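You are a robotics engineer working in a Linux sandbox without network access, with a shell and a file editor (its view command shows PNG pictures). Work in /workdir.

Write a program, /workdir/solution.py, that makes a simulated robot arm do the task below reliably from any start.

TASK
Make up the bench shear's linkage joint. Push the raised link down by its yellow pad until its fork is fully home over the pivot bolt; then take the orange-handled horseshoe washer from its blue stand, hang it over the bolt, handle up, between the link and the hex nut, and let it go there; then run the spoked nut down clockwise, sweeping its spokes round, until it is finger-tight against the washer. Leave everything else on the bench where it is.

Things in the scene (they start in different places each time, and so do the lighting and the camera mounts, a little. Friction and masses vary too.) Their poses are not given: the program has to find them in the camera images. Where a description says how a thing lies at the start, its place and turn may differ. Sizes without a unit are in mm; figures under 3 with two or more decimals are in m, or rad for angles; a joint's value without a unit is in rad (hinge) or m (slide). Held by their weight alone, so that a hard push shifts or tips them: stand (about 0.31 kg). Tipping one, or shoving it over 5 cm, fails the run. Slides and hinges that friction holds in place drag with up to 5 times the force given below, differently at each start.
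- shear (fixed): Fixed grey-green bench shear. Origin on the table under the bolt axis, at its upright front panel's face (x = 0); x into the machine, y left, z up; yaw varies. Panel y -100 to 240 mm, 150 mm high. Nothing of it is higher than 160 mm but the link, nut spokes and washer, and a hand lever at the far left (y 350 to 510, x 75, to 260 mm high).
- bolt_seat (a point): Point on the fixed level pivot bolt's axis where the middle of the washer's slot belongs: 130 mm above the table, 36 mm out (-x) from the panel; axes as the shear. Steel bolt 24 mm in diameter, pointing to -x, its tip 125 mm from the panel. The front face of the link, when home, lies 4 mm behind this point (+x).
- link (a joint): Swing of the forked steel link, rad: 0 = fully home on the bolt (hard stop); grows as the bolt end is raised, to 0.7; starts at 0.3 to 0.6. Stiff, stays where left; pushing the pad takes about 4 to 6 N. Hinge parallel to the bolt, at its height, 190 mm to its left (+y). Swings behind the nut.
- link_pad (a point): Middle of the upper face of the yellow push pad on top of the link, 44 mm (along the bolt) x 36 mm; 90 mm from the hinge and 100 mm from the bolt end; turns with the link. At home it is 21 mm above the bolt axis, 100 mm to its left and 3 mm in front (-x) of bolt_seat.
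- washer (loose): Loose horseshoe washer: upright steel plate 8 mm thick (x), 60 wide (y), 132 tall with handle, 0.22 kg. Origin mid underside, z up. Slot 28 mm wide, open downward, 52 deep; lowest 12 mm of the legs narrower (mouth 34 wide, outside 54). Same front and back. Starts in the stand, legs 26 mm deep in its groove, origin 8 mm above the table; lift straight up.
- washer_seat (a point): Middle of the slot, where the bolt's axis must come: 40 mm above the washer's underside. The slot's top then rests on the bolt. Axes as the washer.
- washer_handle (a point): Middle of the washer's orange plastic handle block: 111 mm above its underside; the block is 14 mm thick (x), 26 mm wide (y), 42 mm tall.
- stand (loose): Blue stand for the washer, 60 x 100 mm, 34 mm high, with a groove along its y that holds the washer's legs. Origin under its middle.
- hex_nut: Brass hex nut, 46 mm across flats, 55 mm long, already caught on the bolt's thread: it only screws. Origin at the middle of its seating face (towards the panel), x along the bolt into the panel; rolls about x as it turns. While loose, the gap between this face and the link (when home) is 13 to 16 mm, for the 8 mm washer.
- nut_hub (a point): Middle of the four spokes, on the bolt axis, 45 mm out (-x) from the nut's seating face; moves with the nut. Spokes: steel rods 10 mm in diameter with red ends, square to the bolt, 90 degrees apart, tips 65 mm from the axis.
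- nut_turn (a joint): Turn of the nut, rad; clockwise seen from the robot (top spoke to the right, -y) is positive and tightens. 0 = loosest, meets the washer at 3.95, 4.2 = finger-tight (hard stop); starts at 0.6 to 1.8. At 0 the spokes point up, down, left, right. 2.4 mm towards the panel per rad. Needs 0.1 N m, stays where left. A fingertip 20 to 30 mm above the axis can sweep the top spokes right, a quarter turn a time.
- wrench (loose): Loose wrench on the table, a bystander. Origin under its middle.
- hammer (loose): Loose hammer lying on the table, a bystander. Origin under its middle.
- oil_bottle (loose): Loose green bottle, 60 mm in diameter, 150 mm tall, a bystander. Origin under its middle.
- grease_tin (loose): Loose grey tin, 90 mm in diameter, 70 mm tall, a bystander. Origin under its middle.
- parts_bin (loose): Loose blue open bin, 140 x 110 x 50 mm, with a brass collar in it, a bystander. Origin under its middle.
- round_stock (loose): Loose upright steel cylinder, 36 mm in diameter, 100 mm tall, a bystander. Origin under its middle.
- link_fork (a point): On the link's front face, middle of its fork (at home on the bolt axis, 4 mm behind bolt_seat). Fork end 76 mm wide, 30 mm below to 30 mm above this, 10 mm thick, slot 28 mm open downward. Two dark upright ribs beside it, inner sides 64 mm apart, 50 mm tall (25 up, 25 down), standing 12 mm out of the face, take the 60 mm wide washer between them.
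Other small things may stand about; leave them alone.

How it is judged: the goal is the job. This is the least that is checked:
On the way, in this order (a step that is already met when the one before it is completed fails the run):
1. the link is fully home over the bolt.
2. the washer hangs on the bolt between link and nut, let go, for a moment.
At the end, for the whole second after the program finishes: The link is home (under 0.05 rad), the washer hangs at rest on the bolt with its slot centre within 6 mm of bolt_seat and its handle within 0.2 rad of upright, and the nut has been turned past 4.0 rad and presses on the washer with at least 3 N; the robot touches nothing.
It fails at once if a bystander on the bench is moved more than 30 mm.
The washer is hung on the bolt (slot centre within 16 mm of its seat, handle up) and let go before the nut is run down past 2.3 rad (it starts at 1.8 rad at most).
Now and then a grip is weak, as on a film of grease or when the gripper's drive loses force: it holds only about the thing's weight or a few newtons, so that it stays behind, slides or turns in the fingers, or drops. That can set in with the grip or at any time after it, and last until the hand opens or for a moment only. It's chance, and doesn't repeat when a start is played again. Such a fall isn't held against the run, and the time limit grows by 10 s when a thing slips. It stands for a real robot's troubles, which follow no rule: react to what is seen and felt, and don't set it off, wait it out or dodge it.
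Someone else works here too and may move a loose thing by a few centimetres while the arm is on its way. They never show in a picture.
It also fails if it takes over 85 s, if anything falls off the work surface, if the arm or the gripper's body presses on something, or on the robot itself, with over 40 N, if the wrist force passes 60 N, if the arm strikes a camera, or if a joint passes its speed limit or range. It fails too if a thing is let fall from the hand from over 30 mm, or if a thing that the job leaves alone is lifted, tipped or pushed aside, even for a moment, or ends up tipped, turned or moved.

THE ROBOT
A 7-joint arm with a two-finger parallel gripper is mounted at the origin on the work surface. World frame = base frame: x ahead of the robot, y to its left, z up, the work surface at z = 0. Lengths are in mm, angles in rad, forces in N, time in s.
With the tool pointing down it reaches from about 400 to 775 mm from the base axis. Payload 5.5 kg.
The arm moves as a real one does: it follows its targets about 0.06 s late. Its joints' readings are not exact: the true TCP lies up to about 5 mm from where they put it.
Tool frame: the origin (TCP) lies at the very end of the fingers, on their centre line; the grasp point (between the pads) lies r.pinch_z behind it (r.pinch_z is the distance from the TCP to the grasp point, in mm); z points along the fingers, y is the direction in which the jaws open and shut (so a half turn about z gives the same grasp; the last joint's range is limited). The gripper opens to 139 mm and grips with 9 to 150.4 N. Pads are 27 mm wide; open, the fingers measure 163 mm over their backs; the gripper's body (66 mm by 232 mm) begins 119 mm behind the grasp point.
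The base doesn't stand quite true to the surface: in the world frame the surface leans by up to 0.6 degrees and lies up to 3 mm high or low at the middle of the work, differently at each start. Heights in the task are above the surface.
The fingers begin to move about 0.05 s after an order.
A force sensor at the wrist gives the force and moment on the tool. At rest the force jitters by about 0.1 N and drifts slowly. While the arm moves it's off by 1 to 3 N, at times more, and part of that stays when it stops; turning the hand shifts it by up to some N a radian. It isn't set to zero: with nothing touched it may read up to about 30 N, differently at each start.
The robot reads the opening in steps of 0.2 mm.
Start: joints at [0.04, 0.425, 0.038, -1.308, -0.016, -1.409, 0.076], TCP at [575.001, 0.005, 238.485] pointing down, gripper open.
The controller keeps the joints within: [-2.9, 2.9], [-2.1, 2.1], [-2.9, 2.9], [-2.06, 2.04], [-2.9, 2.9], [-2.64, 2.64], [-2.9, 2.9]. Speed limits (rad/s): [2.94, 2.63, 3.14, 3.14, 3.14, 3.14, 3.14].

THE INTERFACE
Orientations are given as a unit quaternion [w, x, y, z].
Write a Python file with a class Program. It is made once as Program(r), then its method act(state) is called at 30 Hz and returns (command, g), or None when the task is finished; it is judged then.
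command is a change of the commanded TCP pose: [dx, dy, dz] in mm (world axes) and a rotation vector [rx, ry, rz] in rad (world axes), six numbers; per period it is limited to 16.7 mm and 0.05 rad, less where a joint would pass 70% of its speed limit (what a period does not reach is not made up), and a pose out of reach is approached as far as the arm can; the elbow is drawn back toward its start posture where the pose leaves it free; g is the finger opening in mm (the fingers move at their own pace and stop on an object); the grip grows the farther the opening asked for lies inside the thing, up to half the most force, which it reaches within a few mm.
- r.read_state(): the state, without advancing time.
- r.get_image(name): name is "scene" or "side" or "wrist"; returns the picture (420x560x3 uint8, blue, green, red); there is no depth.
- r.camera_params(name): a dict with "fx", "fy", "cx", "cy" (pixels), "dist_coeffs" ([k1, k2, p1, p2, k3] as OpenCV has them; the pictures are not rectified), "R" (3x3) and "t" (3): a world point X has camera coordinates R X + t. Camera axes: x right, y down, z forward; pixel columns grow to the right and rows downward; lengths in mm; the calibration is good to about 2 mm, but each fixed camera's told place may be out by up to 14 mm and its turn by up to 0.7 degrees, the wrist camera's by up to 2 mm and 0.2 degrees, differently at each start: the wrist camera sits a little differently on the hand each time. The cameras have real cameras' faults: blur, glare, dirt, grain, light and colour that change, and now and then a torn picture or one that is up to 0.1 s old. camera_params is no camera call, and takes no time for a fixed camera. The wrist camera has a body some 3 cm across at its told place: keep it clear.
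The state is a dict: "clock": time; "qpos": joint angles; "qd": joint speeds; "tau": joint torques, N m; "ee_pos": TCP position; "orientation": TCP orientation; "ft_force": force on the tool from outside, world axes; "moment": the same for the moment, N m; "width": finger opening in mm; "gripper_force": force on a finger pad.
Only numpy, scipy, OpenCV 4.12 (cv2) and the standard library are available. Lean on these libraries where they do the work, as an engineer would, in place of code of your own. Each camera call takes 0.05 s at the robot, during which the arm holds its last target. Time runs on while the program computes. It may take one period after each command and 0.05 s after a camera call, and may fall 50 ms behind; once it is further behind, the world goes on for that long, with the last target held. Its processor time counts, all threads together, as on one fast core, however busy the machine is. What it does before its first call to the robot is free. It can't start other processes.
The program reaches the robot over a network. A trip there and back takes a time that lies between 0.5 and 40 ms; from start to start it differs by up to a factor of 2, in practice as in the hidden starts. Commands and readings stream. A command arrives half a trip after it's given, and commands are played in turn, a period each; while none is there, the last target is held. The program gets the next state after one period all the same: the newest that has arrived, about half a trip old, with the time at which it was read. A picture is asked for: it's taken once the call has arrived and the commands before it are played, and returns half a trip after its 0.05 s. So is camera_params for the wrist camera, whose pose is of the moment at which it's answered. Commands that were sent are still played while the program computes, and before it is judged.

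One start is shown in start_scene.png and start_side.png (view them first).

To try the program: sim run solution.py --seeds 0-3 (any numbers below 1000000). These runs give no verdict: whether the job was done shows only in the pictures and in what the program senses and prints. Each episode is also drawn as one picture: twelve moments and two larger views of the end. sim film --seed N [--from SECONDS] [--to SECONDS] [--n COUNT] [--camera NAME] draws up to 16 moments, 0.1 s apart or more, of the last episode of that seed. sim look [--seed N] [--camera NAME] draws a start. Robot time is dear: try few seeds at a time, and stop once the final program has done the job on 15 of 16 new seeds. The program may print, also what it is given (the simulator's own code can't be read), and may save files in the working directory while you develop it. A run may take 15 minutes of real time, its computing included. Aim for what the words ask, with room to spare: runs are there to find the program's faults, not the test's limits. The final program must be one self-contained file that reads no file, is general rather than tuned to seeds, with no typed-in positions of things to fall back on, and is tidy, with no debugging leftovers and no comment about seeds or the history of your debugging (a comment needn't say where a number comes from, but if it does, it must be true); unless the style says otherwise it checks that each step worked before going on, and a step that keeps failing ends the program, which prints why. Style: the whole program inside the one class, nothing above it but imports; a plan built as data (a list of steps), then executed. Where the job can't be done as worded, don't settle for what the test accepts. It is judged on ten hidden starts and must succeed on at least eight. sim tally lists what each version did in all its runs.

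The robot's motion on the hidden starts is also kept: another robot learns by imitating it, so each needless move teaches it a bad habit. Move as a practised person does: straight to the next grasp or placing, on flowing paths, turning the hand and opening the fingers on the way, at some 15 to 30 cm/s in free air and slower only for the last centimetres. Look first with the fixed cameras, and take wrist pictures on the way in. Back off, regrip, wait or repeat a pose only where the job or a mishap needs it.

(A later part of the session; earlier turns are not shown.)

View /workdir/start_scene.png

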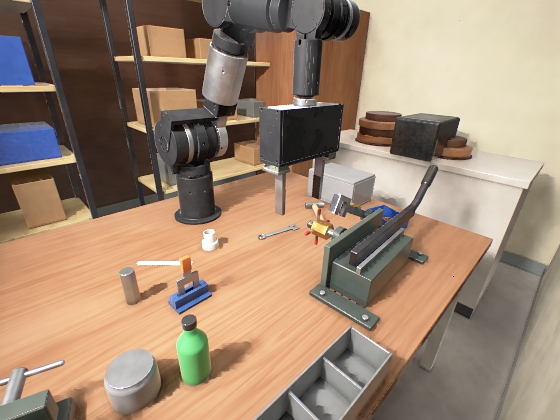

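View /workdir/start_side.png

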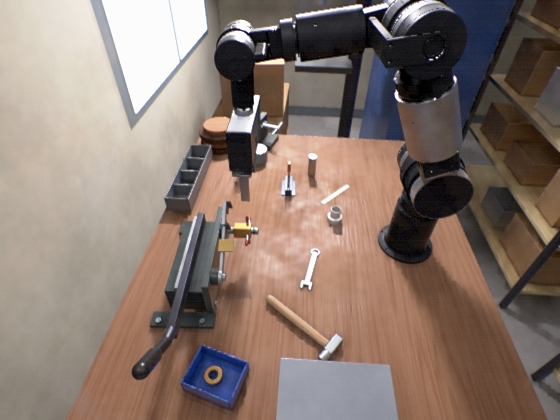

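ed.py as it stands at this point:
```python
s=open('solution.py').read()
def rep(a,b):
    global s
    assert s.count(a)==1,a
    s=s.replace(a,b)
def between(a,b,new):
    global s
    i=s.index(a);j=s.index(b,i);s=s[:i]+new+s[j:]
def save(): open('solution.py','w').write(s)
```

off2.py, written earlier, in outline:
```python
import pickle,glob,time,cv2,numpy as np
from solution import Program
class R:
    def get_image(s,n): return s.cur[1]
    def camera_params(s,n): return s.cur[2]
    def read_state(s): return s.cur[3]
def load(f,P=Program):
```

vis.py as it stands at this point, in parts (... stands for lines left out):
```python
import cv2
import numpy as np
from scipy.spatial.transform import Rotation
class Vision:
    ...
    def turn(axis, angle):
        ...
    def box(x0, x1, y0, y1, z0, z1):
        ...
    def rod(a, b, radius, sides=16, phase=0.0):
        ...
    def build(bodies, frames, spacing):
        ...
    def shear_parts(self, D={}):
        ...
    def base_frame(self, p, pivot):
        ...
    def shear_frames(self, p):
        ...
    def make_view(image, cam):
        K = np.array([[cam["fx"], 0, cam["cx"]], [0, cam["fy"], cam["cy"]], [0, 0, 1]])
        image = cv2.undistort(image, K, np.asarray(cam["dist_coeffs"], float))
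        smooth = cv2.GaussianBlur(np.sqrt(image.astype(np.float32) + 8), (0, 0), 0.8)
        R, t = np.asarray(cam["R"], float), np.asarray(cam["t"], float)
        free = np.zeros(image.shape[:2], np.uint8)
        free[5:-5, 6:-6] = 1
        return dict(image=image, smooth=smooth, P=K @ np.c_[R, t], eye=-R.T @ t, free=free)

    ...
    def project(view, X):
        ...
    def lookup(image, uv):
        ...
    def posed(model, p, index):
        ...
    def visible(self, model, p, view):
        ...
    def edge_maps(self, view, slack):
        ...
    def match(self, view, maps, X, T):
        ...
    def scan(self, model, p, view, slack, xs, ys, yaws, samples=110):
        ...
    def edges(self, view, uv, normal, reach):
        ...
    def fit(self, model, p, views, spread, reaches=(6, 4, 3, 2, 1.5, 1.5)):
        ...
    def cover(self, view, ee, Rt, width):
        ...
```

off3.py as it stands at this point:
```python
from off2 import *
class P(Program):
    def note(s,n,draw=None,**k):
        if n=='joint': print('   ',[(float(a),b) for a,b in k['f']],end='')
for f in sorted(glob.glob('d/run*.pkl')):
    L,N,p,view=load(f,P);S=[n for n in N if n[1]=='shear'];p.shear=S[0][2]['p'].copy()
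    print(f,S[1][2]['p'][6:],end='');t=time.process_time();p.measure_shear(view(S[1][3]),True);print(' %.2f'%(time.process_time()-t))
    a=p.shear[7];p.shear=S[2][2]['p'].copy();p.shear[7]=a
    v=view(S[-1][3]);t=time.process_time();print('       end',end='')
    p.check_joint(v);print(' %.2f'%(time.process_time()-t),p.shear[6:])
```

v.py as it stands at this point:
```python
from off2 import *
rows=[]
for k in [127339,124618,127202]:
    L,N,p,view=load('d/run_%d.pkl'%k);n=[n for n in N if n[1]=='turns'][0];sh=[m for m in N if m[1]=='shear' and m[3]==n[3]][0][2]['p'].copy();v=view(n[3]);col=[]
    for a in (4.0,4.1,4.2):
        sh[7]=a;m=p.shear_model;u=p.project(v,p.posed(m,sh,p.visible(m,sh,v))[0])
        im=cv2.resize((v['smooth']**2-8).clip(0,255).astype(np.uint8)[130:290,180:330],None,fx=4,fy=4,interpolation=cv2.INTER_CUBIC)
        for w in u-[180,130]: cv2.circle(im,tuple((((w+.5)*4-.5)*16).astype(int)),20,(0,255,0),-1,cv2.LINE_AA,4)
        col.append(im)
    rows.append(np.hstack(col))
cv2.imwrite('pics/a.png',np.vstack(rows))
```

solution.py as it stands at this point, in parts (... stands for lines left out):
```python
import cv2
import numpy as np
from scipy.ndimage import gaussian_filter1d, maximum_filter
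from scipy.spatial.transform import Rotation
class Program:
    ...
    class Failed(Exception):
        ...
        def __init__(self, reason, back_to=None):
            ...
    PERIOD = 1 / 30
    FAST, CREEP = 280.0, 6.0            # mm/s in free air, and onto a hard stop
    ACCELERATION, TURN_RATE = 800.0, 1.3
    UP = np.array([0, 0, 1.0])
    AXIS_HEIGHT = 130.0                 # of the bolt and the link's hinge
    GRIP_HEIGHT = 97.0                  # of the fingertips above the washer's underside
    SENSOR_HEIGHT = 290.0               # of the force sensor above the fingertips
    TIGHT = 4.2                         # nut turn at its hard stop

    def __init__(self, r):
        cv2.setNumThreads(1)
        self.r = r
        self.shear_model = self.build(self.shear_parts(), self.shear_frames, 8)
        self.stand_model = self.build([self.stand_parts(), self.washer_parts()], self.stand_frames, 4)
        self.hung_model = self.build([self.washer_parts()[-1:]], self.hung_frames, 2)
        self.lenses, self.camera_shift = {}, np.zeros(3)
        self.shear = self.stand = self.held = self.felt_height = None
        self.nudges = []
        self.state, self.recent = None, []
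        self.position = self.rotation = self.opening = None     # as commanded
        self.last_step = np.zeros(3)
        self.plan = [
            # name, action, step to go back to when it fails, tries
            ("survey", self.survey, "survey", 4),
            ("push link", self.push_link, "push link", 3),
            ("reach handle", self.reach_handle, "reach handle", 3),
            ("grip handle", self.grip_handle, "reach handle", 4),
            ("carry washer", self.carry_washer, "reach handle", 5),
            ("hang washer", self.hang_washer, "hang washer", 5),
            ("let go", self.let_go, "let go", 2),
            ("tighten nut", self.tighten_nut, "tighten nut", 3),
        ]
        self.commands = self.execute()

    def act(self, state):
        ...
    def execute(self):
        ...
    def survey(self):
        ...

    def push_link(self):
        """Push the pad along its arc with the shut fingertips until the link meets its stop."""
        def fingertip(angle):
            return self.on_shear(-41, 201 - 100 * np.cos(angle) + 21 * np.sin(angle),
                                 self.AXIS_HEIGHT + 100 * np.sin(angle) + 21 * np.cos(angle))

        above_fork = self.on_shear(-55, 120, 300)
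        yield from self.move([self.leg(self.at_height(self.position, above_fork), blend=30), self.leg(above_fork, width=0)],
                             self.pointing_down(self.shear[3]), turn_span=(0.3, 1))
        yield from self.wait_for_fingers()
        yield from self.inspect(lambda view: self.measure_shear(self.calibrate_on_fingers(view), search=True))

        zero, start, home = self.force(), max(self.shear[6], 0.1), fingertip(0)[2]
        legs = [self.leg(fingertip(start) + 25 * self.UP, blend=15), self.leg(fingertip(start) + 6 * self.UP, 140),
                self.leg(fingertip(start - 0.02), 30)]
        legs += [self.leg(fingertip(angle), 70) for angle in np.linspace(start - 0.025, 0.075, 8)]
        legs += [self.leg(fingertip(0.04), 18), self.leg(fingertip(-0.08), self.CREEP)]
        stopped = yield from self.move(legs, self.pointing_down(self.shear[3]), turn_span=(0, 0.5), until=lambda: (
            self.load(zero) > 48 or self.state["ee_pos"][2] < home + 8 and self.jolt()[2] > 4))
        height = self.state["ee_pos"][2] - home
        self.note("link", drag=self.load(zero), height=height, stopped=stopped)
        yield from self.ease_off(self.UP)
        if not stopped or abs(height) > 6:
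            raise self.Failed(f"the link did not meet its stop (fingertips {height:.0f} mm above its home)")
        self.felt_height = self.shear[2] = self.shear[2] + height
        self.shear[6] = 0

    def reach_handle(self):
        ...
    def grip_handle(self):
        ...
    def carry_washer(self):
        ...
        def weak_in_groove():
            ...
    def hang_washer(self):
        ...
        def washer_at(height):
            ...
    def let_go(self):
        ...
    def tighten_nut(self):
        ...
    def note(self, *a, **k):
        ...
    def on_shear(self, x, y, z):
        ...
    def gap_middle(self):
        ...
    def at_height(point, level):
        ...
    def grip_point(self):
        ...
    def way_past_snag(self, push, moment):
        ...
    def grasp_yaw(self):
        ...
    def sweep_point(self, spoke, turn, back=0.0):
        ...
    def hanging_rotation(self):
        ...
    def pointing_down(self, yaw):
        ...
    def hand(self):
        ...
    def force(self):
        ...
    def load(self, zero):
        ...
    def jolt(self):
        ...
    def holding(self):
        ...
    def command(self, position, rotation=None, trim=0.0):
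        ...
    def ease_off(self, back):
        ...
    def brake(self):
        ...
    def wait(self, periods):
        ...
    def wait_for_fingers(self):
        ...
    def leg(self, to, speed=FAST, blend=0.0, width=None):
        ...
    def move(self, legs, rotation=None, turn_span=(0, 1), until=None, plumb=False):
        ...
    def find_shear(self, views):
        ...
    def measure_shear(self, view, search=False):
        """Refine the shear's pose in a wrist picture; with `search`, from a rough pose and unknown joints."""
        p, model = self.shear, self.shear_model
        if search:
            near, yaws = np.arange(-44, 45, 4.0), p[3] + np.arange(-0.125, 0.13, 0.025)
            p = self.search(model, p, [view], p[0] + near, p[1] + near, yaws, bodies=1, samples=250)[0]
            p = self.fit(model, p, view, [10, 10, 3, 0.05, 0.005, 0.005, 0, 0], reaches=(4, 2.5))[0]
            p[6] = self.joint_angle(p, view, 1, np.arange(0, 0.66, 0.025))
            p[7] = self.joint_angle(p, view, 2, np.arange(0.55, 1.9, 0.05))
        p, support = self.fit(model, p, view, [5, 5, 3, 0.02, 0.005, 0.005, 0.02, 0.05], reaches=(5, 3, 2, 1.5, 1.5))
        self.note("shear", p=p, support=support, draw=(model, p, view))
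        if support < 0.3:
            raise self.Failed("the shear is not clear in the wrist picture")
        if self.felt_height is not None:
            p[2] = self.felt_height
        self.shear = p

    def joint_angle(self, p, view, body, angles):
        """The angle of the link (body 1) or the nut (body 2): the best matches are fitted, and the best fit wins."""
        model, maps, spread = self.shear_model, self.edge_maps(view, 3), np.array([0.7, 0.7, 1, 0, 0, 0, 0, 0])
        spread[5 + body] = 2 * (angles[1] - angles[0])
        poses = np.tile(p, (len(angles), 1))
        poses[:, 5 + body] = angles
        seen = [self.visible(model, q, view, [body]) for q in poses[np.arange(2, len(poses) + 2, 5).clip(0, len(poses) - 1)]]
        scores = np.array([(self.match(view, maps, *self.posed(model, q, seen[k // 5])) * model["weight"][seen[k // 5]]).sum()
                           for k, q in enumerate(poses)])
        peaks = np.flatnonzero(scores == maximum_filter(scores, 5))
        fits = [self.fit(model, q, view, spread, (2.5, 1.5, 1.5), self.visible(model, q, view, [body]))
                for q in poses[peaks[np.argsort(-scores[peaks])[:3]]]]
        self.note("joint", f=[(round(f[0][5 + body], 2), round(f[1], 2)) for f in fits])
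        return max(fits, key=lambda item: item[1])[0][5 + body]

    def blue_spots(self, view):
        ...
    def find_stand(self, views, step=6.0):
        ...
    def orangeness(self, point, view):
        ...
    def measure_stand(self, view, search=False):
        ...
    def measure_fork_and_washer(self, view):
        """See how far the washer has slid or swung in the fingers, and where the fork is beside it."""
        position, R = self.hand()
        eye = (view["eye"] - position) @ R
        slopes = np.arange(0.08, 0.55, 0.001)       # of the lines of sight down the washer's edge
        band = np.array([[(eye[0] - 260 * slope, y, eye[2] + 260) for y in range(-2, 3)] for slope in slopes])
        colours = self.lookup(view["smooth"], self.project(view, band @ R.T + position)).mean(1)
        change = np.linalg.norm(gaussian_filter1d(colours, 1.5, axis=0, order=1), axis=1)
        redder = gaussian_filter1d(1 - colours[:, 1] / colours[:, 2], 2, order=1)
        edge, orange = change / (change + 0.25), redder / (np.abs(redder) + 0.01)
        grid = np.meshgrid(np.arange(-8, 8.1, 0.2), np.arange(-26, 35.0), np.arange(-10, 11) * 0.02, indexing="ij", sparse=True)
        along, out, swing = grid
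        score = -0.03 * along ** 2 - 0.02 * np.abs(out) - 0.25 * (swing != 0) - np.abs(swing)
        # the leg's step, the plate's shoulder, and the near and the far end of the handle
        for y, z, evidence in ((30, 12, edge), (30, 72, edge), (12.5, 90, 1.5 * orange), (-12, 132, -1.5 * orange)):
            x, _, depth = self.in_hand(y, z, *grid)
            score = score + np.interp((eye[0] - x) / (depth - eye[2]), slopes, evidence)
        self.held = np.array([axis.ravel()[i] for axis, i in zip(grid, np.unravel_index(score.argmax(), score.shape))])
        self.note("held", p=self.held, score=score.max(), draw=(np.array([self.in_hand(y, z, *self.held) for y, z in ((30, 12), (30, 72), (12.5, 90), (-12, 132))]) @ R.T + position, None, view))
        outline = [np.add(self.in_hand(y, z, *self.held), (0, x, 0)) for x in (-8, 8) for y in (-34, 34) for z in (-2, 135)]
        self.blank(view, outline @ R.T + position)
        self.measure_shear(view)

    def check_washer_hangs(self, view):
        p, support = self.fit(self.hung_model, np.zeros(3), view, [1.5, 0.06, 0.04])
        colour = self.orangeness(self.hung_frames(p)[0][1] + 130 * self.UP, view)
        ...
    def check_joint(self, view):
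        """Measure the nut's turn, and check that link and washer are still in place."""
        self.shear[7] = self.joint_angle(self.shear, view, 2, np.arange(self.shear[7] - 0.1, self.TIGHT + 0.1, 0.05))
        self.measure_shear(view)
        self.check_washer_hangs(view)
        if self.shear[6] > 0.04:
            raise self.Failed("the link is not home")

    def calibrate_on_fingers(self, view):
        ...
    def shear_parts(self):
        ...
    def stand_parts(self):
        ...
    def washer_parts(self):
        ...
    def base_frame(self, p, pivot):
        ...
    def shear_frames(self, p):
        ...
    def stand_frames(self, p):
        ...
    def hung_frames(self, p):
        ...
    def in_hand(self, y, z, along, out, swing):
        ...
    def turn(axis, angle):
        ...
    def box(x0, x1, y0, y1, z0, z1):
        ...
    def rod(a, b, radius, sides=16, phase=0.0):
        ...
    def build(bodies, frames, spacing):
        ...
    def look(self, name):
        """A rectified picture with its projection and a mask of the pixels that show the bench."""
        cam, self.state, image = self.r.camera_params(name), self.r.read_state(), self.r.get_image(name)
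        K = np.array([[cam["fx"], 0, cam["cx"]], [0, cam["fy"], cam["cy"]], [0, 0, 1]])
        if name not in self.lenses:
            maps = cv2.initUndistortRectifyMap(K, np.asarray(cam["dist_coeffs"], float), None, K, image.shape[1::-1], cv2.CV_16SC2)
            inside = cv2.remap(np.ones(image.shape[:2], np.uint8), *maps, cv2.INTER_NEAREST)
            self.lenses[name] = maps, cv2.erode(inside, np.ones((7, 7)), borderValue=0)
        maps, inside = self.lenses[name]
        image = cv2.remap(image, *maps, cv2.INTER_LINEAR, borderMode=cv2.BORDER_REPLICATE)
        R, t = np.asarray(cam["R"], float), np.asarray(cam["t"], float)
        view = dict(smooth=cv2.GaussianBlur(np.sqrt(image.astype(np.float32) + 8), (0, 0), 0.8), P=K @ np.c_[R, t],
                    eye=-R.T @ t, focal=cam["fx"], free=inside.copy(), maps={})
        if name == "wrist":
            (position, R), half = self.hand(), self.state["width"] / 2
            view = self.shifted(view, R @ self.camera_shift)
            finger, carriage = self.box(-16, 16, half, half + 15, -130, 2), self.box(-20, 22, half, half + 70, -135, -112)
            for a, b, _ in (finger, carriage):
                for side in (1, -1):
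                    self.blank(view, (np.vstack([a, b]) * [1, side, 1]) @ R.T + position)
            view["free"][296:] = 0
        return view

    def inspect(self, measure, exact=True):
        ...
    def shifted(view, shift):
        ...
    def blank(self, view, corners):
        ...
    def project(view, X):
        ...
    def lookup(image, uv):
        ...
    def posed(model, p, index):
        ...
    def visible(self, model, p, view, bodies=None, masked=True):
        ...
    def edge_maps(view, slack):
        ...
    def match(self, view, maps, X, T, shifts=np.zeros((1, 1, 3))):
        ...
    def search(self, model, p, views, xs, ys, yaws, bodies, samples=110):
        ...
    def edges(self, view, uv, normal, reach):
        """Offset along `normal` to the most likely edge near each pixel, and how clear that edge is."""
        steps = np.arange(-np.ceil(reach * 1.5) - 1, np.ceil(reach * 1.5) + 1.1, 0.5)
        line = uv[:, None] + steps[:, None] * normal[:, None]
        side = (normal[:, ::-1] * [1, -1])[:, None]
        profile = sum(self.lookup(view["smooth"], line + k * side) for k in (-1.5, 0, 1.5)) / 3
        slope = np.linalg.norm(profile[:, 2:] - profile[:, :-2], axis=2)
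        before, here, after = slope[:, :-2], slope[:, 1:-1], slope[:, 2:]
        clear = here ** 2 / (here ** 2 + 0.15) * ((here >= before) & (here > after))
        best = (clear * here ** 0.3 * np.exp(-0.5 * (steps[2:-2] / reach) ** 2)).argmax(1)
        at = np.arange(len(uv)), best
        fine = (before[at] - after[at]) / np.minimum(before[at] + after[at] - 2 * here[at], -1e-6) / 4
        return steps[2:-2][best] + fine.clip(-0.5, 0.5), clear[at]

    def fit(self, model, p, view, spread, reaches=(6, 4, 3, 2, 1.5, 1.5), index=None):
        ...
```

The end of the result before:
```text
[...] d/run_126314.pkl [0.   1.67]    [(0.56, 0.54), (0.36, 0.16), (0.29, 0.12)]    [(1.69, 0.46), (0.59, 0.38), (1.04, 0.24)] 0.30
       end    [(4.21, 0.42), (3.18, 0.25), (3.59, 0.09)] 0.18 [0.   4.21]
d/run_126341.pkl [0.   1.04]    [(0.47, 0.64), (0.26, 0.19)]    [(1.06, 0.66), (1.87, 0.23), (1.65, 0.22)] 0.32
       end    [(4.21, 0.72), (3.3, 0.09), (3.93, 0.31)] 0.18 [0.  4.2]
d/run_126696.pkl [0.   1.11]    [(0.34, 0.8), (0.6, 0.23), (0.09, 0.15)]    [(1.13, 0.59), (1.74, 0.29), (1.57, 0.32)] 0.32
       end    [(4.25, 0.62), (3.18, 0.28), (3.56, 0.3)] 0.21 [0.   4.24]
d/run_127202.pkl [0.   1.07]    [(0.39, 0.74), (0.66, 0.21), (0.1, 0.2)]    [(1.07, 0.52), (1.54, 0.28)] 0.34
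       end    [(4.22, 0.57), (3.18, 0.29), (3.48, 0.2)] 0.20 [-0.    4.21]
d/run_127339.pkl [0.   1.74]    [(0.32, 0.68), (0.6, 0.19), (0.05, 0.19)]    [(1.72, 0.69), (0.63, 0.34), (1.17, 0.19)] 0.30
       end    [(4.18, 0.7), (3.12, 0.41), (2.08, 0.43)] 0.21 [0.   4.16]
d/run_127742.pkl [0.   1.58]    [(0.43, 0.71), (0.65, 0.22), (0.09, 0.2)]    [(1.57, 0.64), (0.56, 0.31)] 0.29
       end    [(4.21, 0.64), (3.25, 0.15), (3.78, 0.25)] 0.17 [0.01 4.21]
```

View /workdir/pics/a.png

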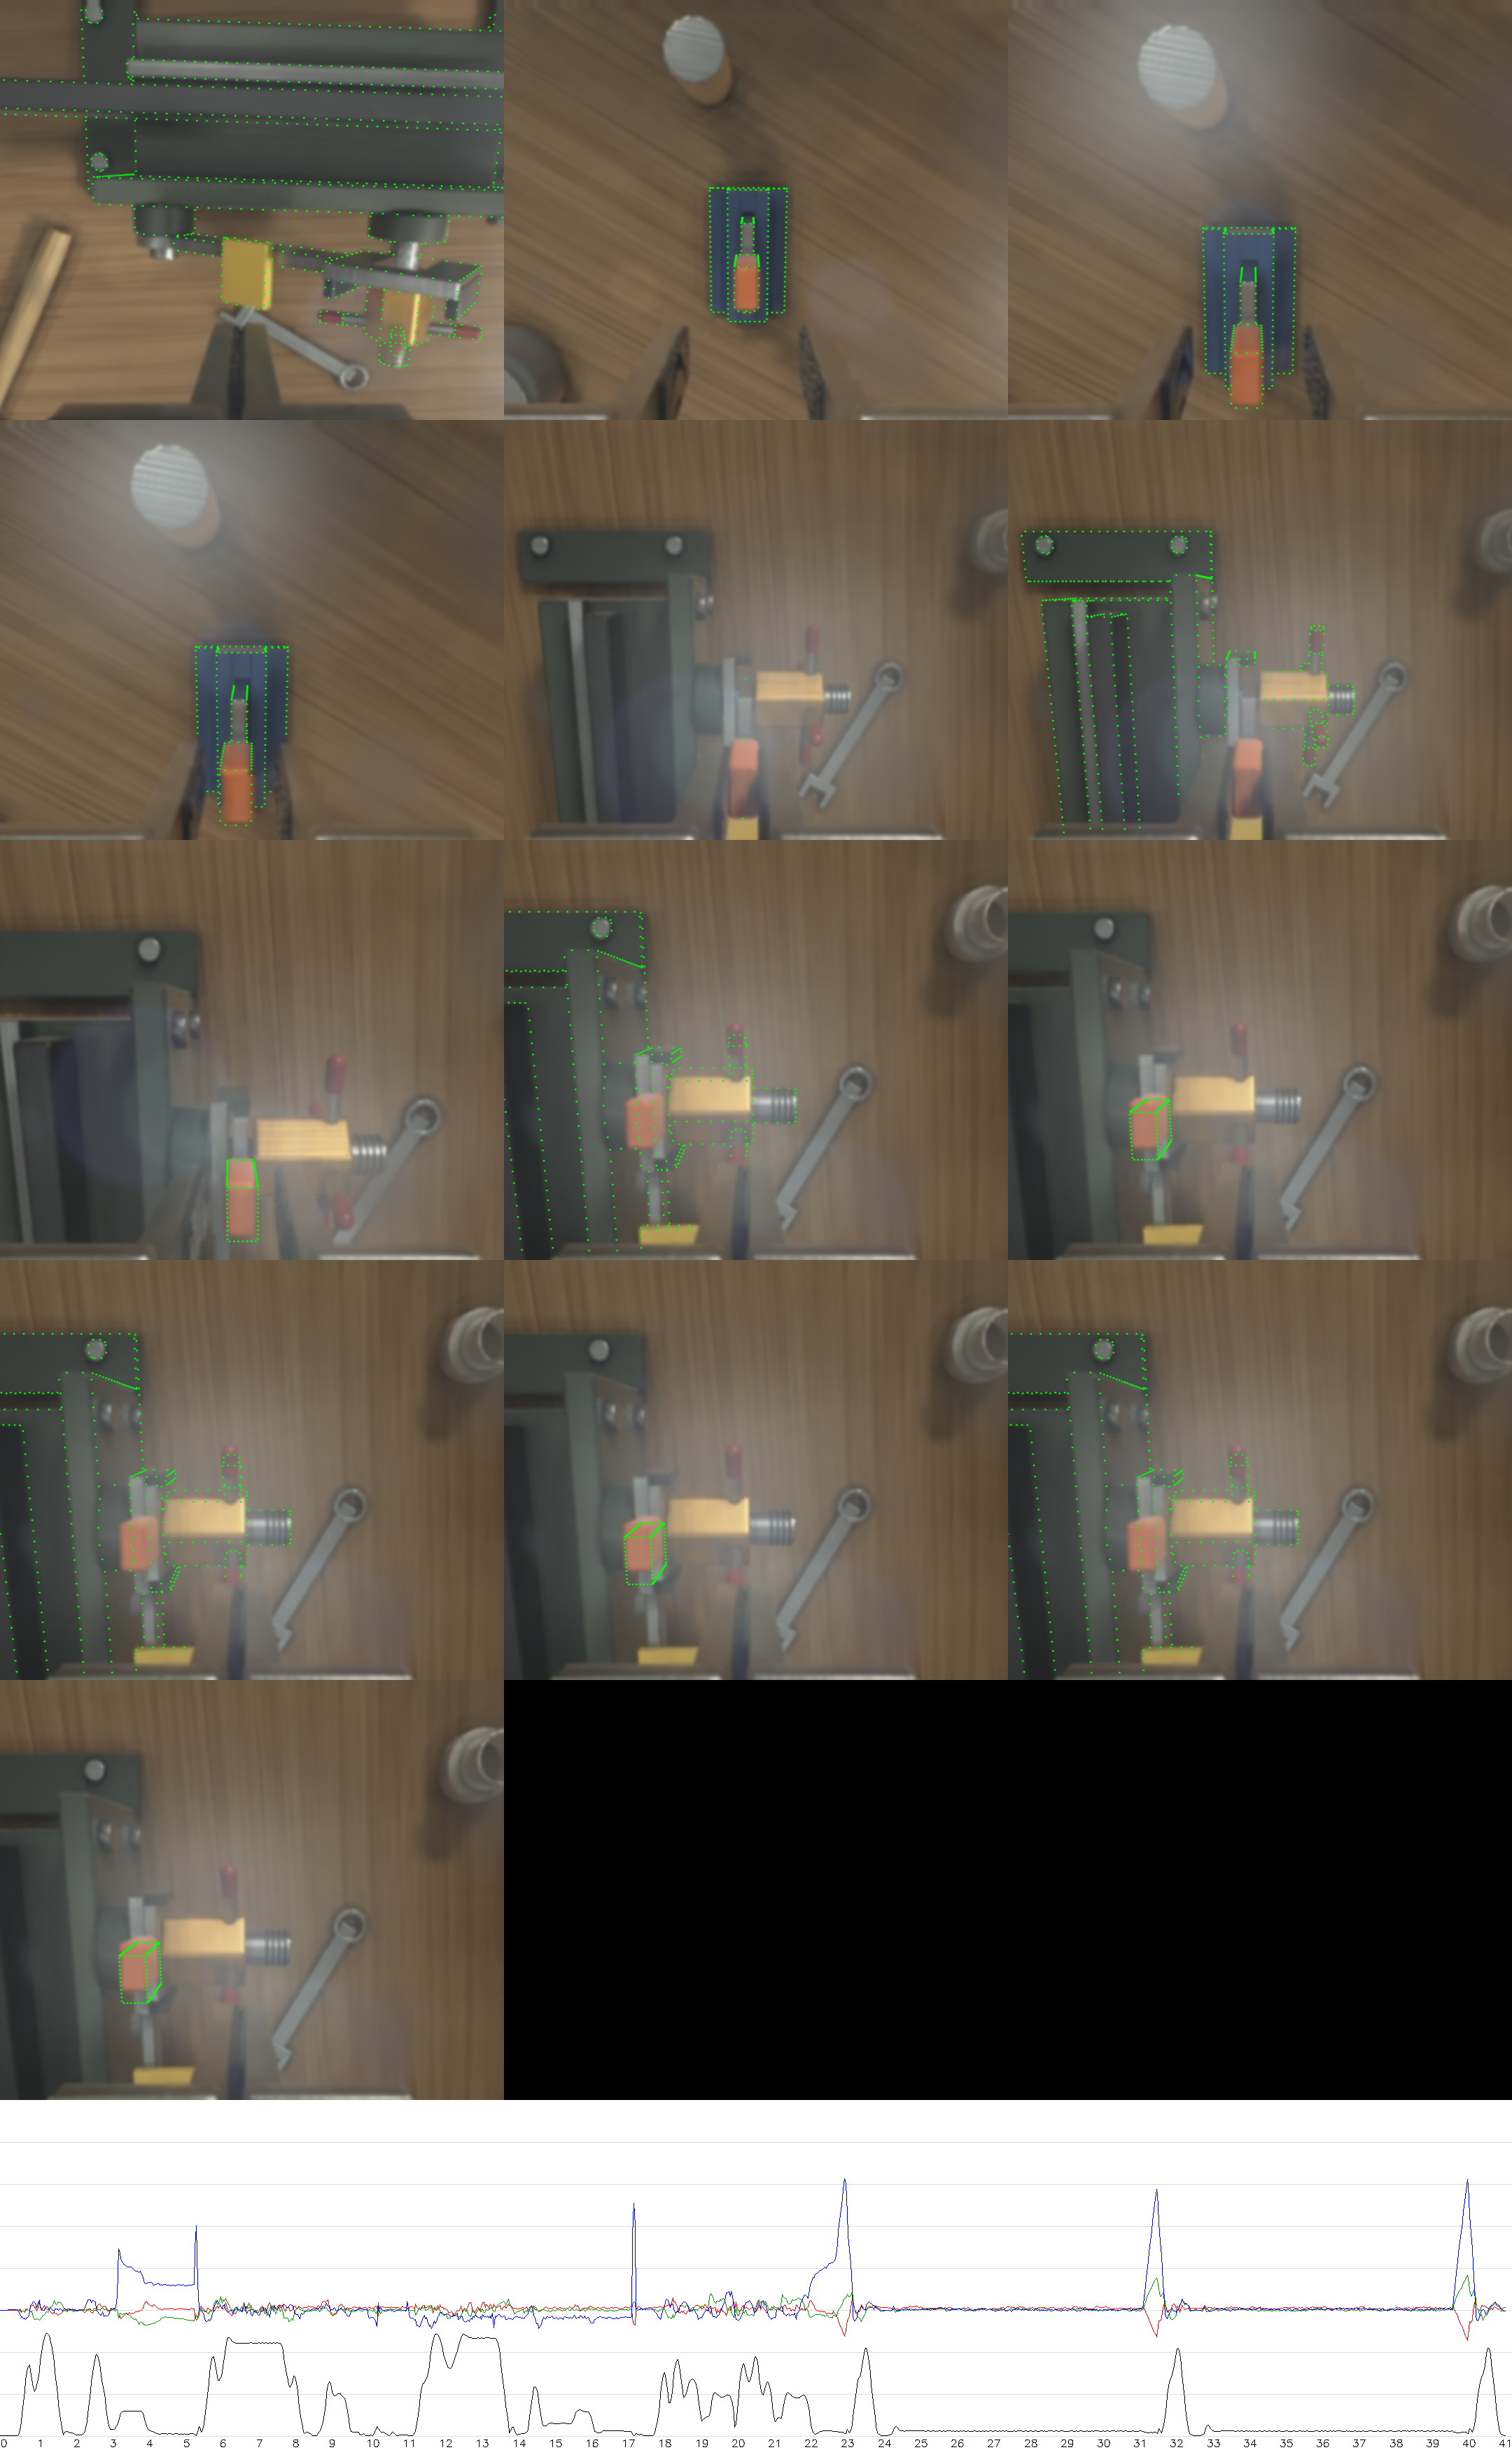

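```bash
cd /workdir; python3 - <<'E'
from ed import *
rep("""        return max(fits, key=lambda item: item[1])[0][5 + body]
""","""        best, support = max(fits, key=lambda item: item[1])
        return best[5 + body], support
""")
rep('''"""The angle of the link (body 1) or the nut (body 2): the best matches are fitted, and the best fit wins."""''','''"""The angle of the link (body 1) or the nut (body 2) and its support: the best matches are fitted and compared."""''')
rep("np.arange(0, 0.66, 0.025))","np.arange(0, 0.66, 0.025))[0]")
rep("p[7] = self.joint_angle(p, view, 2, np.arange(0.55, 1.9, 0.05))","p[7], self.nut_support = self.joint_angle(p, view, 2, self.LOOSE_TURNS)")
rep("self.TIGHT + 0.1, 0.05))","self.TIGHT + 0.1, 0.05))[0]")
rep("    TIGHT = 4.2 ","    LOOSE_TURNS = np.arange(0.55, 1.9, 0.05)\n    TIGHT = 4.2 ")
rep("self.felt_height = None","self.felt_height = self.nut_support = None")
rep("""        self.blank(view, outline @ R.T + position)
        self.measure_shear(view)
""","""        self.blank(view, outline @ R.T + position)
        self.measure_shear(view)
        turn, support = self.joint_angle(self.shear, view, 2, self.LOOSE_TURNS)
        if abs(turn - self.shear[7]) > 0.1 and support > self.nut_support:
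            self.shear[7], self.nut_support = turn, support
""")
rep("self.on_shear(-55, 120, 300)","self.on_shear(-72, 115, 300)")
rep("(here ** 2 + 0.15)",'(here ** 2 + view["faint"] ** 2)')
rep("""        view = dict(smooth=cv2.GaussianBlur(np.sqrt(image.astype(np.float32) + 8), (0, 0), 0.8), P=K @ np.c_[R, t],
                    eye=-R.T @ t, focal=cam["fx"], free=inside.copy(), maps={})
""","""        smooth = cv2.GaussianBlur(np.sqrt(image.astype(np.float32) + 8), (0, 0), 0.8)
        contrast = np.percentile(np.linalg.norm(np.diff(smooth[:280:4], axis=1), axis=2), 98)
        view = dict(smooth=smooth, faint=np.clip(0.35 * contrast, 0.15, 0.45), P=K @ np.c_[R, t], eye=-R.T @ t,
                    focal=cam["fx"], free=inside.copy(), maps={})
""")
save()
E
cat > off3.py <<'E'
from off2 import *
class P(Program):
    def note(s,n,draw=None,**k):
        if n=='joint': print('   ',[(float(a),b) for a,b in k['f']][:2],end='')
        if n=='shear': print(' S%.2f f%.2f'%(k['support'],draw[2]['faint']),end='')
for f in sorted(glob.glob('d/run*.pkl')):
    L,N,p,view=load(f,P);S=[n for n in N if n[1]=='shear'];p.shear=S[0][2]['p'].copy()
    print(f[6:12],end='');p.measure_shear(view(S[1][3]),True);p.shear[6]=0;p.measure_fork_and_washer(view(S[2][3]));print(p.shear[:2]-S[2][2]['p'][:2])
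    if '126027' in f: cv2.imwrite('pics/a.png',cv2.resize(L['im'][S[1][3]][1],None,fx=2,fy=2))
E
OMP_NUM_THREADS=1 python3 off3.py
```

View /workdir/pics/a.png

```text
123845    [(0.45, 0.75), (0.66, 0.17)]    [(1.34, 0.64), (0.54, 0.24)] S0.71 f0.37 S0.60 f0.44    [(1.26, 0.64), (0.53, 0.1)][-0.11  0.36]
123976    [(0.51, 0.61), (0.23, 0.19)]    [(1.71, 0.71), (0.58, 0.25)] S0.62 f0.27 S0.69 f0.37    [(1.73, 0.75), (0.66, 0.42)][ 0.07 -0.03]
124149    [(0.44, 0.71), (0.66, 0.19)]    [(0.76, 0.81), (1.8, 0.37)] S0.72 f0.37 S0.63 f0.45    [(0.76, 0.61), (1.88, 0.29)][0.36 0.33]
124428    [(0.39, 0.7), (0.64, 0.24)]    [(1.65, 0.61), (0.58, 0.37)] S0.65 f0.34 S0.58 f0.45    [(1.72, 0.6), (0.57, 0.34)][0.12 0.03]
124618    [(0.46, 0.7), (0.66, 0.19)]    [(0.77, 0.7), (1.79, 0.35)] S0.67 f0.42 S0.69 f0.44    [(0.77, 0.68), (1.82, 0.36)][-0.03  0.01]
125054    [(0.59, 0.62), (0.34, 0.17)]    [(1.35, 0.52), (0.53, 0.19)] S0.59 f0.24 S0.63 f0.17    [(1.27, 0.61), (1.86, 0.15)][-0.12  0.01]
125324    [(0.39, 0.69), (0.65, 0.21)]    [(1.12, 0.73), (1.53, 0.33)] S0.69 f0.25 S0.54 f0.41    [(1.07, 0.51), (1.78, 0.21)][ 0.72 -0.6 ]
125525    [(0.44, 0.68), (0.66, 0.24)]    [(0.79, 0.55), (1.8, 0.35)] S0.69 f0.33 S0.58 f0.44    [(0.84, 0.68), (1.86, 0.48)][ 0.18 -0.17]
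125940    [(0.5, 0.68), (0.28, 0.19)]    [(1.21, 0.55), (0.66, 0.21)] S0.60 f0.35 S0.67 f0.38    [(1.23, 0.74), (0.55, 0.16)][-0.05  0.06]
126027    [(0.36, 0.49), (0.62, 0.19)]    [(1.7, 0.3), (0.58, 0.22)] S0.56 f0.30 S0.64 f0.45    [(1.78, 0.68), (0.7, 0.27)][ 0.07 -0.05]
126138    [(0.46, 0.69), (0.26, 0.21)]    [(1.51, 0.6), (0.51, 0.3)] S0.61 f0.30 S0.64 f0.31    [(1.56, 0.51), (0.58, 0.35)][-0.05  0.  ]
126218    [(0.31, 0.62), (0.58, 0.23)]    [(1.08, 0.59), (1.83, 0.32)] S0.65 f0.42 S0.68 f0.40    [(1.03, 0.75), (1.87, 0.22)][0.05 0.02]
126314    [(0.56, 0.58), (0.36, 0.18)]    [(1.69, 0.49), (0.59, 0.41)] S0.66 f0.29 S0.57 f0.45    [(1.7, 0.57), (0.68, 0.31)][ 1.02 -0.23]
126341    [(0.47, 0.63)]    [(1.06, 0.65), (1.87, 0.22)] S0.74 f0.44 S0.66 f0.45    [(1.07, 0.73), (1.83, 0.14)][-0.03  0.15]
126696    [(0.34, 0.79), (0.6, 0.23)]    [(1.13, 0.59), (1.74, 0.27)] S0.68 f0.41 S0.58 f0.45    [(1.13, 0.62), (1.81, 0.12)][-0.04  0.04]
127202    [(0.39, 0.76), (0.65, 0.23)]    [(1.07, 0.53), (1.54, 0.29)] S0.73 f0.33 S0.61 f0.45    [(1.07, 0.66), (1.86, 0.18)][ 0.   -0.04]
127339    [(0.32, 0.67), (0.6, 0.18)]    [(1.72, 0.68), (0.63, 0.33)] S0.64 f0.43 S0.72 f0.45    [(1.74, 0.75), (0.69, 0.34)][ 0.03 -0.01]
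127742    [(0.43, 0.71), (0.65, 0.19)]    [(1.57, 0.63), (0.55, 0.31)] S0.71 f0.39 S0.64 f0.45    [(1.63, 0.72), (0.58, 0.44)][0.06 0.26]
```

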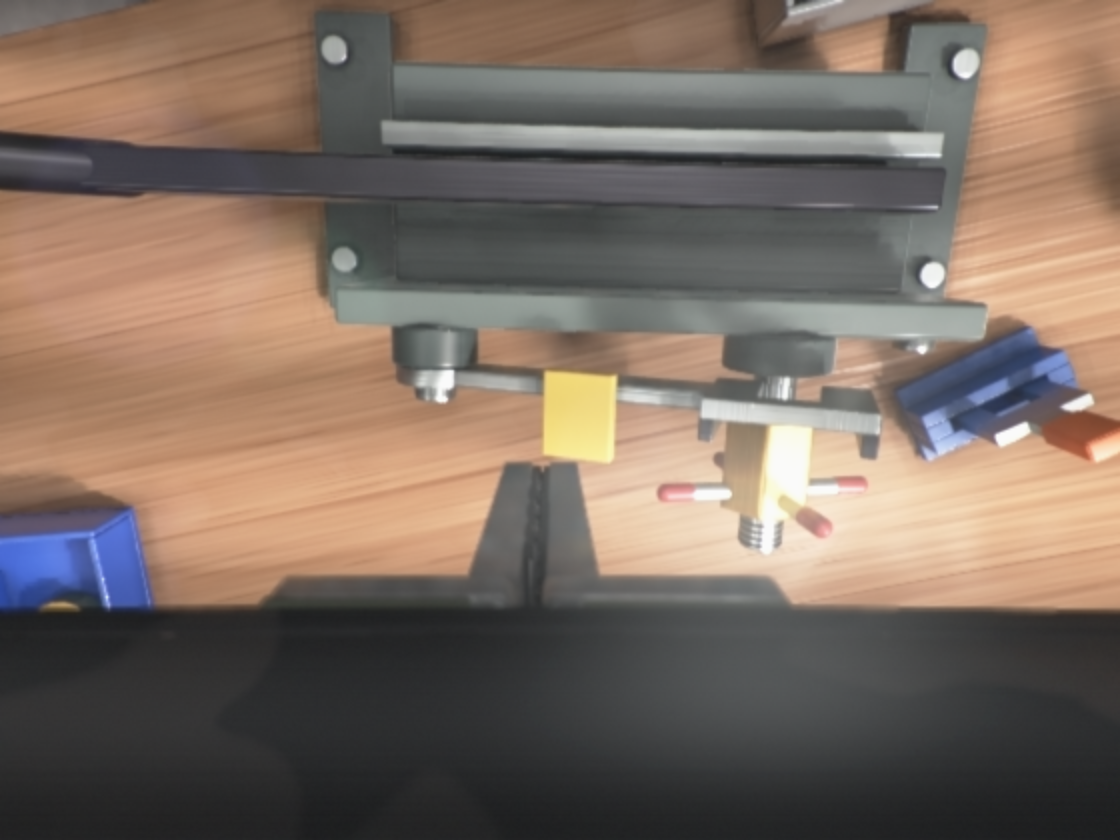

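```bash
cd /workdir; sed -i 's/reaches=(4, 2.5))\[0\]/reaches=(5, 3, 2))[0]/' solution.py
cat > inj.txt <<'E'

Logged = Program
class Program(Logged):
    once = True
    def grip_handle(s):
        if MODE == 'slide' and s.once:
            s.once = False
            yield from s.inspect(s.measure_stand, exact=False)
            yield from s.move([s.leg(s.position + [0, 0, 14])], s.rotation @ s.turn(1, 0.08))
            s.opening = 0
            yield from s.wait_for_fingers()
            s.held, s.nudges = np.zeros(3), []
            return
        yield from Logged.grip_handle(s)
        if MODE == 'gap': s.nudges = []
    def gap_middle(s):
        return Logged.gap_middle(s) + (4.0 if MODE == 'gap' else 0)
    def survey(s):
        yield from Logged.survey(s)
        if MODE in ('gap', 'nut'): s.stand[:2] += [38, -30]
    def load(s, zero):
        if MODE == 'nut' and s.once and s.held is not None and s.state['width'] < 2 and np.linalg.norm(s.state['ee_pos'] - s.sweep_point(1, 2.1)) < 6:
            s.once = False; return 99
        return Logged.load(s, zero)
    def act(s, st):
        out = Logged.act(s, st)
        if out is not None and s.held is not None:
            if s.once and (MODE == 'droplow' and len(s.log['notes']) and s.log['notes'][-1][1] == 'hang' and st['ee_pos'][2] < 222
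                           or MODE == 'dropmid' and st['ee_pos'][2] > 270):
                s.once = False; s.until = st['clock'] + 0.25
            if not s.once and st['clock'] < getattr(s, 'until', 0): out = (out[0], 19.0)
        return out
E
cat > inj.sh <<'E'
cd /workdir; (cat solution.py tail.txt inj.txt; echo "MODE='$1'") > inj_$1.py; echo == $1; sim run inj_$1.py --seeds $2 | grep -v -e cands -e joint -e fingers\ p -e 'shear p'
E
bash inj.sh slide 19; bash inj.sh gap 20; bash inj.sh nut 21; bash inj.sh droplow 22; bash inj.sh dropmid 23
```

```text
== slide
seed 19: ran (22.77 s, 0.1 s of it while the program computed)
  printed:
    4.61 link drag=15.766 height=0.253 stopped=True
    7.57 stand p=[ 519.729 -298.137   -1.058   -0.401    0.       0.      -0.019   -0.018   -0.001] support=0.797 colour=0.308
    8.68 stand p=[ 519.476 -298.063   -1.992   -0.402    0.       0.      -0.019    0.069   -0.002] support=0.801 colour=0.292
    12.23 held p=[ 0.   9.  -0.1] score=2.493
    12.23 hang held=[ 0.   9.  -0.1] corr=[ 1.129  3.463 -0.739]
    14.87 seat height=4.459 f=[-1.618  1.162  9.312] off=[-0.028 -0.01   4.459]
    15.22 hung p=[-0.244  0.005 -0.012] support=0.532 colour=0.329
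    20.32 nut stopped=True at=[ 0.191 -4.802 -5.79 ]
    21.40 hung p=[0.251 0.005 0.009] support=0.308 colour=0.31
    Done: link home, washer hung, nut tight.
    KEY 126980
seed 19 drawn, picture: /workdir/pics/film_31_19.png
1 run
== gap
seed 20: ran (26.6 s, 0.2 s of it while the program computed)
  printed:
    5.16 link drag=13.854 height=-0.115 stopped=True
    8.16 stand p=[ 542.098 -255.298    0.921   -0.116    0.       0.      -0.051    0.149   -0.007] support=0.827 colour=-0.059
    8.37 stand p=[ 542.186 -255.271    0.934   -0.117    0.       0.      -0.051    0.114   -0.006] support=0.819 colour=-0.054
    8.57 stand p=[ 542.129 -255.325    0.948   -0.117    0.       0.      -0.052    0.12    -0.007] support=0.815 colour=-0.057
    reach handle: the washer is not upright in its stand
    10.11 stand p=[ 541.911 -254.756   -0.305   -0.113    0.       0.      -0.013   -0.114   -0.005] support=0.874 colour=0.288
    11.21 stand p=[ 541.931 -254.772    0.055   -0.115    0.       0.       0.014   -0.125   -0.007] support=0.831 colour=0.286
    11.21 grasp miss=[ 0.361 -0.152  1.26 ]
    11.62 grip width=13.746 force=75.177
    14.49 held p=[ 0.4 -1.   0. ] score=2.452
    14.49 hang held=[ 0.4 -1.   0. ] corr=[ 0.894  2.981 -0.383]
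    17.70 seat height=-2.285 f=[-9.363  2.572 23.164] off=[ 0.03  -0.014 -2.285]
    18.10 hung p=[-0.151  0.046 -0.   ] support=0.478 colour=0.331
    24.04 nut stopped=True at=[ 0.72  -3.644 -4.611]
    25.13 hung p=[ 0.2   -0.002  0.013] support=0.358 colour=0.267
    Done: link home, washer hung, nut tight.
    KEY 126584
seed 20 drawn, picture: /workdir/pics/film_32_20.png
1 run
== nut
seed 21: ran (26.22 s, 0.23 s of it while the program computed)
  printed:
    5.24 link drag=10.824 height=2.013 stopped=True
    9.07 stand p=[ 486.447 -426.592    0.43     0.182    0.       0.       0.05     0.175    0.012] support=0.782 colour=0.303
    10.26 stand p=[ 485.955 -427.       1.18     0.189    0.       0.       0.056    0.361    0.013] support=0.818 colour=0.277
    10.26 grasp miss=[-0.002  0.064  2.247]
    10.66 grip width=13.746 force=74.956
    14.31 held p=[ 0.2 -3.   0. ] score=2.696
    14.31 hang held=[ 0.2 -3.   0. ] corr=[-0.472  3.629 -1.102]
    17.35 seat height=-0.366 f=[-0.476  0.289  3.608] off=[ 0.017 -0.015 -0.366]
    17.70 hung p=[-0.61   0.037 -0.013] support=0.552 colour=0.268
    19.43 nut stopped=True at=[-5.081 24.242 18.896]
    20.36 hung p=[-0.565  0.057 -0.011] support=0.587 colour=0.197
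    tighten nut: the nut stands at 2.12 rad, not at its stop
    23.76 nut stopped=True at=[ 0.345 -4.058 -4.303]
    24.85 hung p=[ 0.525 -0.052  0.022] support=0.345 colour=0.261
    Done: link home, washer hung, nut tight.
    KEY 126775
seed 21 drawn, picture: /workdir/pics/film_33_21.png
1 run
== droplow
seed 22: ran (22.42 s, 0.08 s of it while the program computed)
  printed:
    4.78 link drag=16.986 height=2.788 stopped=True
    8.04 stand p=[ 394.054 -249.957   -1.051    0.051    0.       0.       0.03     0.155    0.007] support=0.791 colour=0.222
    9.15 stand p=[ 394.242 -249.489   -1.608    0.05     0.       0.      -0.012    0.397    0.01 ] support=0.775 colour=0.208
    9.15 grasp miss=[ 0.543  0.541 -0.017]
    9.55 grip width=13.746 force=75.18
    12.68 held p=[0. 0. 0.] score=2.963
    12.68 hang held=[0. 0. 0.] corr=[-0.351  3.169 -1.439]
    14.55 seat height=24.587 f=[0.179 0.169 2.695] off=[ 0.072 -0.018 24.587]
    14.97 hung p=[-0.65   0.037 -0.026] support=0.435 colour=0.295
    19.95 nut stopped=True at=[ 0.426 -4.488 -4.056]
    21.04 hung p=[-0.145  0.039  0.016] support=0.326 colour=0.306
    Done: link home, washer hung, nut tight.
    KEY 125534
seed 22 drawn, picture: /workdir/pics/film_34_22.png
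1 run
== dropmid
seed 23: ran (20.02 s, 0.17 s of it while the program computed)
  printed:
    5.53 link drag=15.488 height=0.484 stopped=True
    9.16 stand p=[ 403.953 -389.08     1.214   -0.252    0.       0.      -0.032    0.18    -0.002] support=0.727 colour=0.102
    10.22 stand p=[ 404.158 -389.123    2.877   -0.253    0.       0.      -0.015    0.378   -0.002] support=0.729 colour=0.025
    10.42 stand p=[ 404.313 -389.561    3.902   -0.257    0.       0.      -0.007    0.626   -0.002] support=0.745 colour=0.033
    10.62 stand p=[ 404.286 -389.651    4.448   -0.256    0.       0.       0.008    0.741   -0.002] support=0.748 colour=0.031
    grip handle: the washer is not upright in its stand
    11.89 stand p=[ 404.267 -388.807    1.428   -0.254    0.       0.      -0.009    0.205   -0.003] support=0.694 colour=0.099
    13.00 stand p=[ 404.28  -389.357    3.246   -0.255    0.       0.       0.007    0.45    -0.   ] support=0.778 colour=0.024
    13.20 stand p=[ 404.177 -389.465    4.11    -0.255    0.       0.       0.016    0.671   -0.002] support=0.74 colour=0.028
    13.40 stand p=[ 404.099 -389.73     4.712   -0.255    0.       0.       0.028    0.781    0.001] support=0.772 colour=0.032
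    grip handle: the washer is not upright in its stand
    14.50 stand p=[ 404.226 -388.934    1.455   -0.252    0.       0.      -0.032    0.17    -0.002] support=0.728 colour=0.1
    15.61 stand p=[ 404.235 -389.355    3.13    -0.254    0.       0.      -0.022    0.358    0.001] support=0.712 colour=0.024
    15.82 stand p=[ 404.142 -389.515    4.058   -0.255    0.       0.      -0.013    0.573    0.001] support=0.743 colour=0.029
    16.02 stand p=[ 404.195 -389.684    4.685   -0.256    0.       0.      -0.012    0.725    0.001] support=0.77 colour=0.031
    grip handle: the washer is not upright in its stand
    17.12 stand p=[ 404.235 -388.907    1.323   -0.252    0.       0.      -0.021    0.144   -0.001] support=0.724 colour=0.106
    18.22 stand p=[ 404.285 -389.23     2.919   -0.254    0.       0.      -0.009    0.349    0.   ] support=0.736 colour=0.023
    18.43 stand p=[ 404.186 -389.48     4.023   -0.255    0.       0.       0.006    0.605    0.001] support=0.73 colour=0.028
    18.63 stand p=[ 404.189 -389.747    4.758   -0.256    0.       0.       0.005    0.772    0.   ] support=0.777 colour=0.03
    grip handle: the washer is not upright in its stand
    Giving up: 'grip handle' failed 4 times.
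    KEY 125496
seed 23 drawn, picture: /workdir/pics/film_35_23.png
1 run
```

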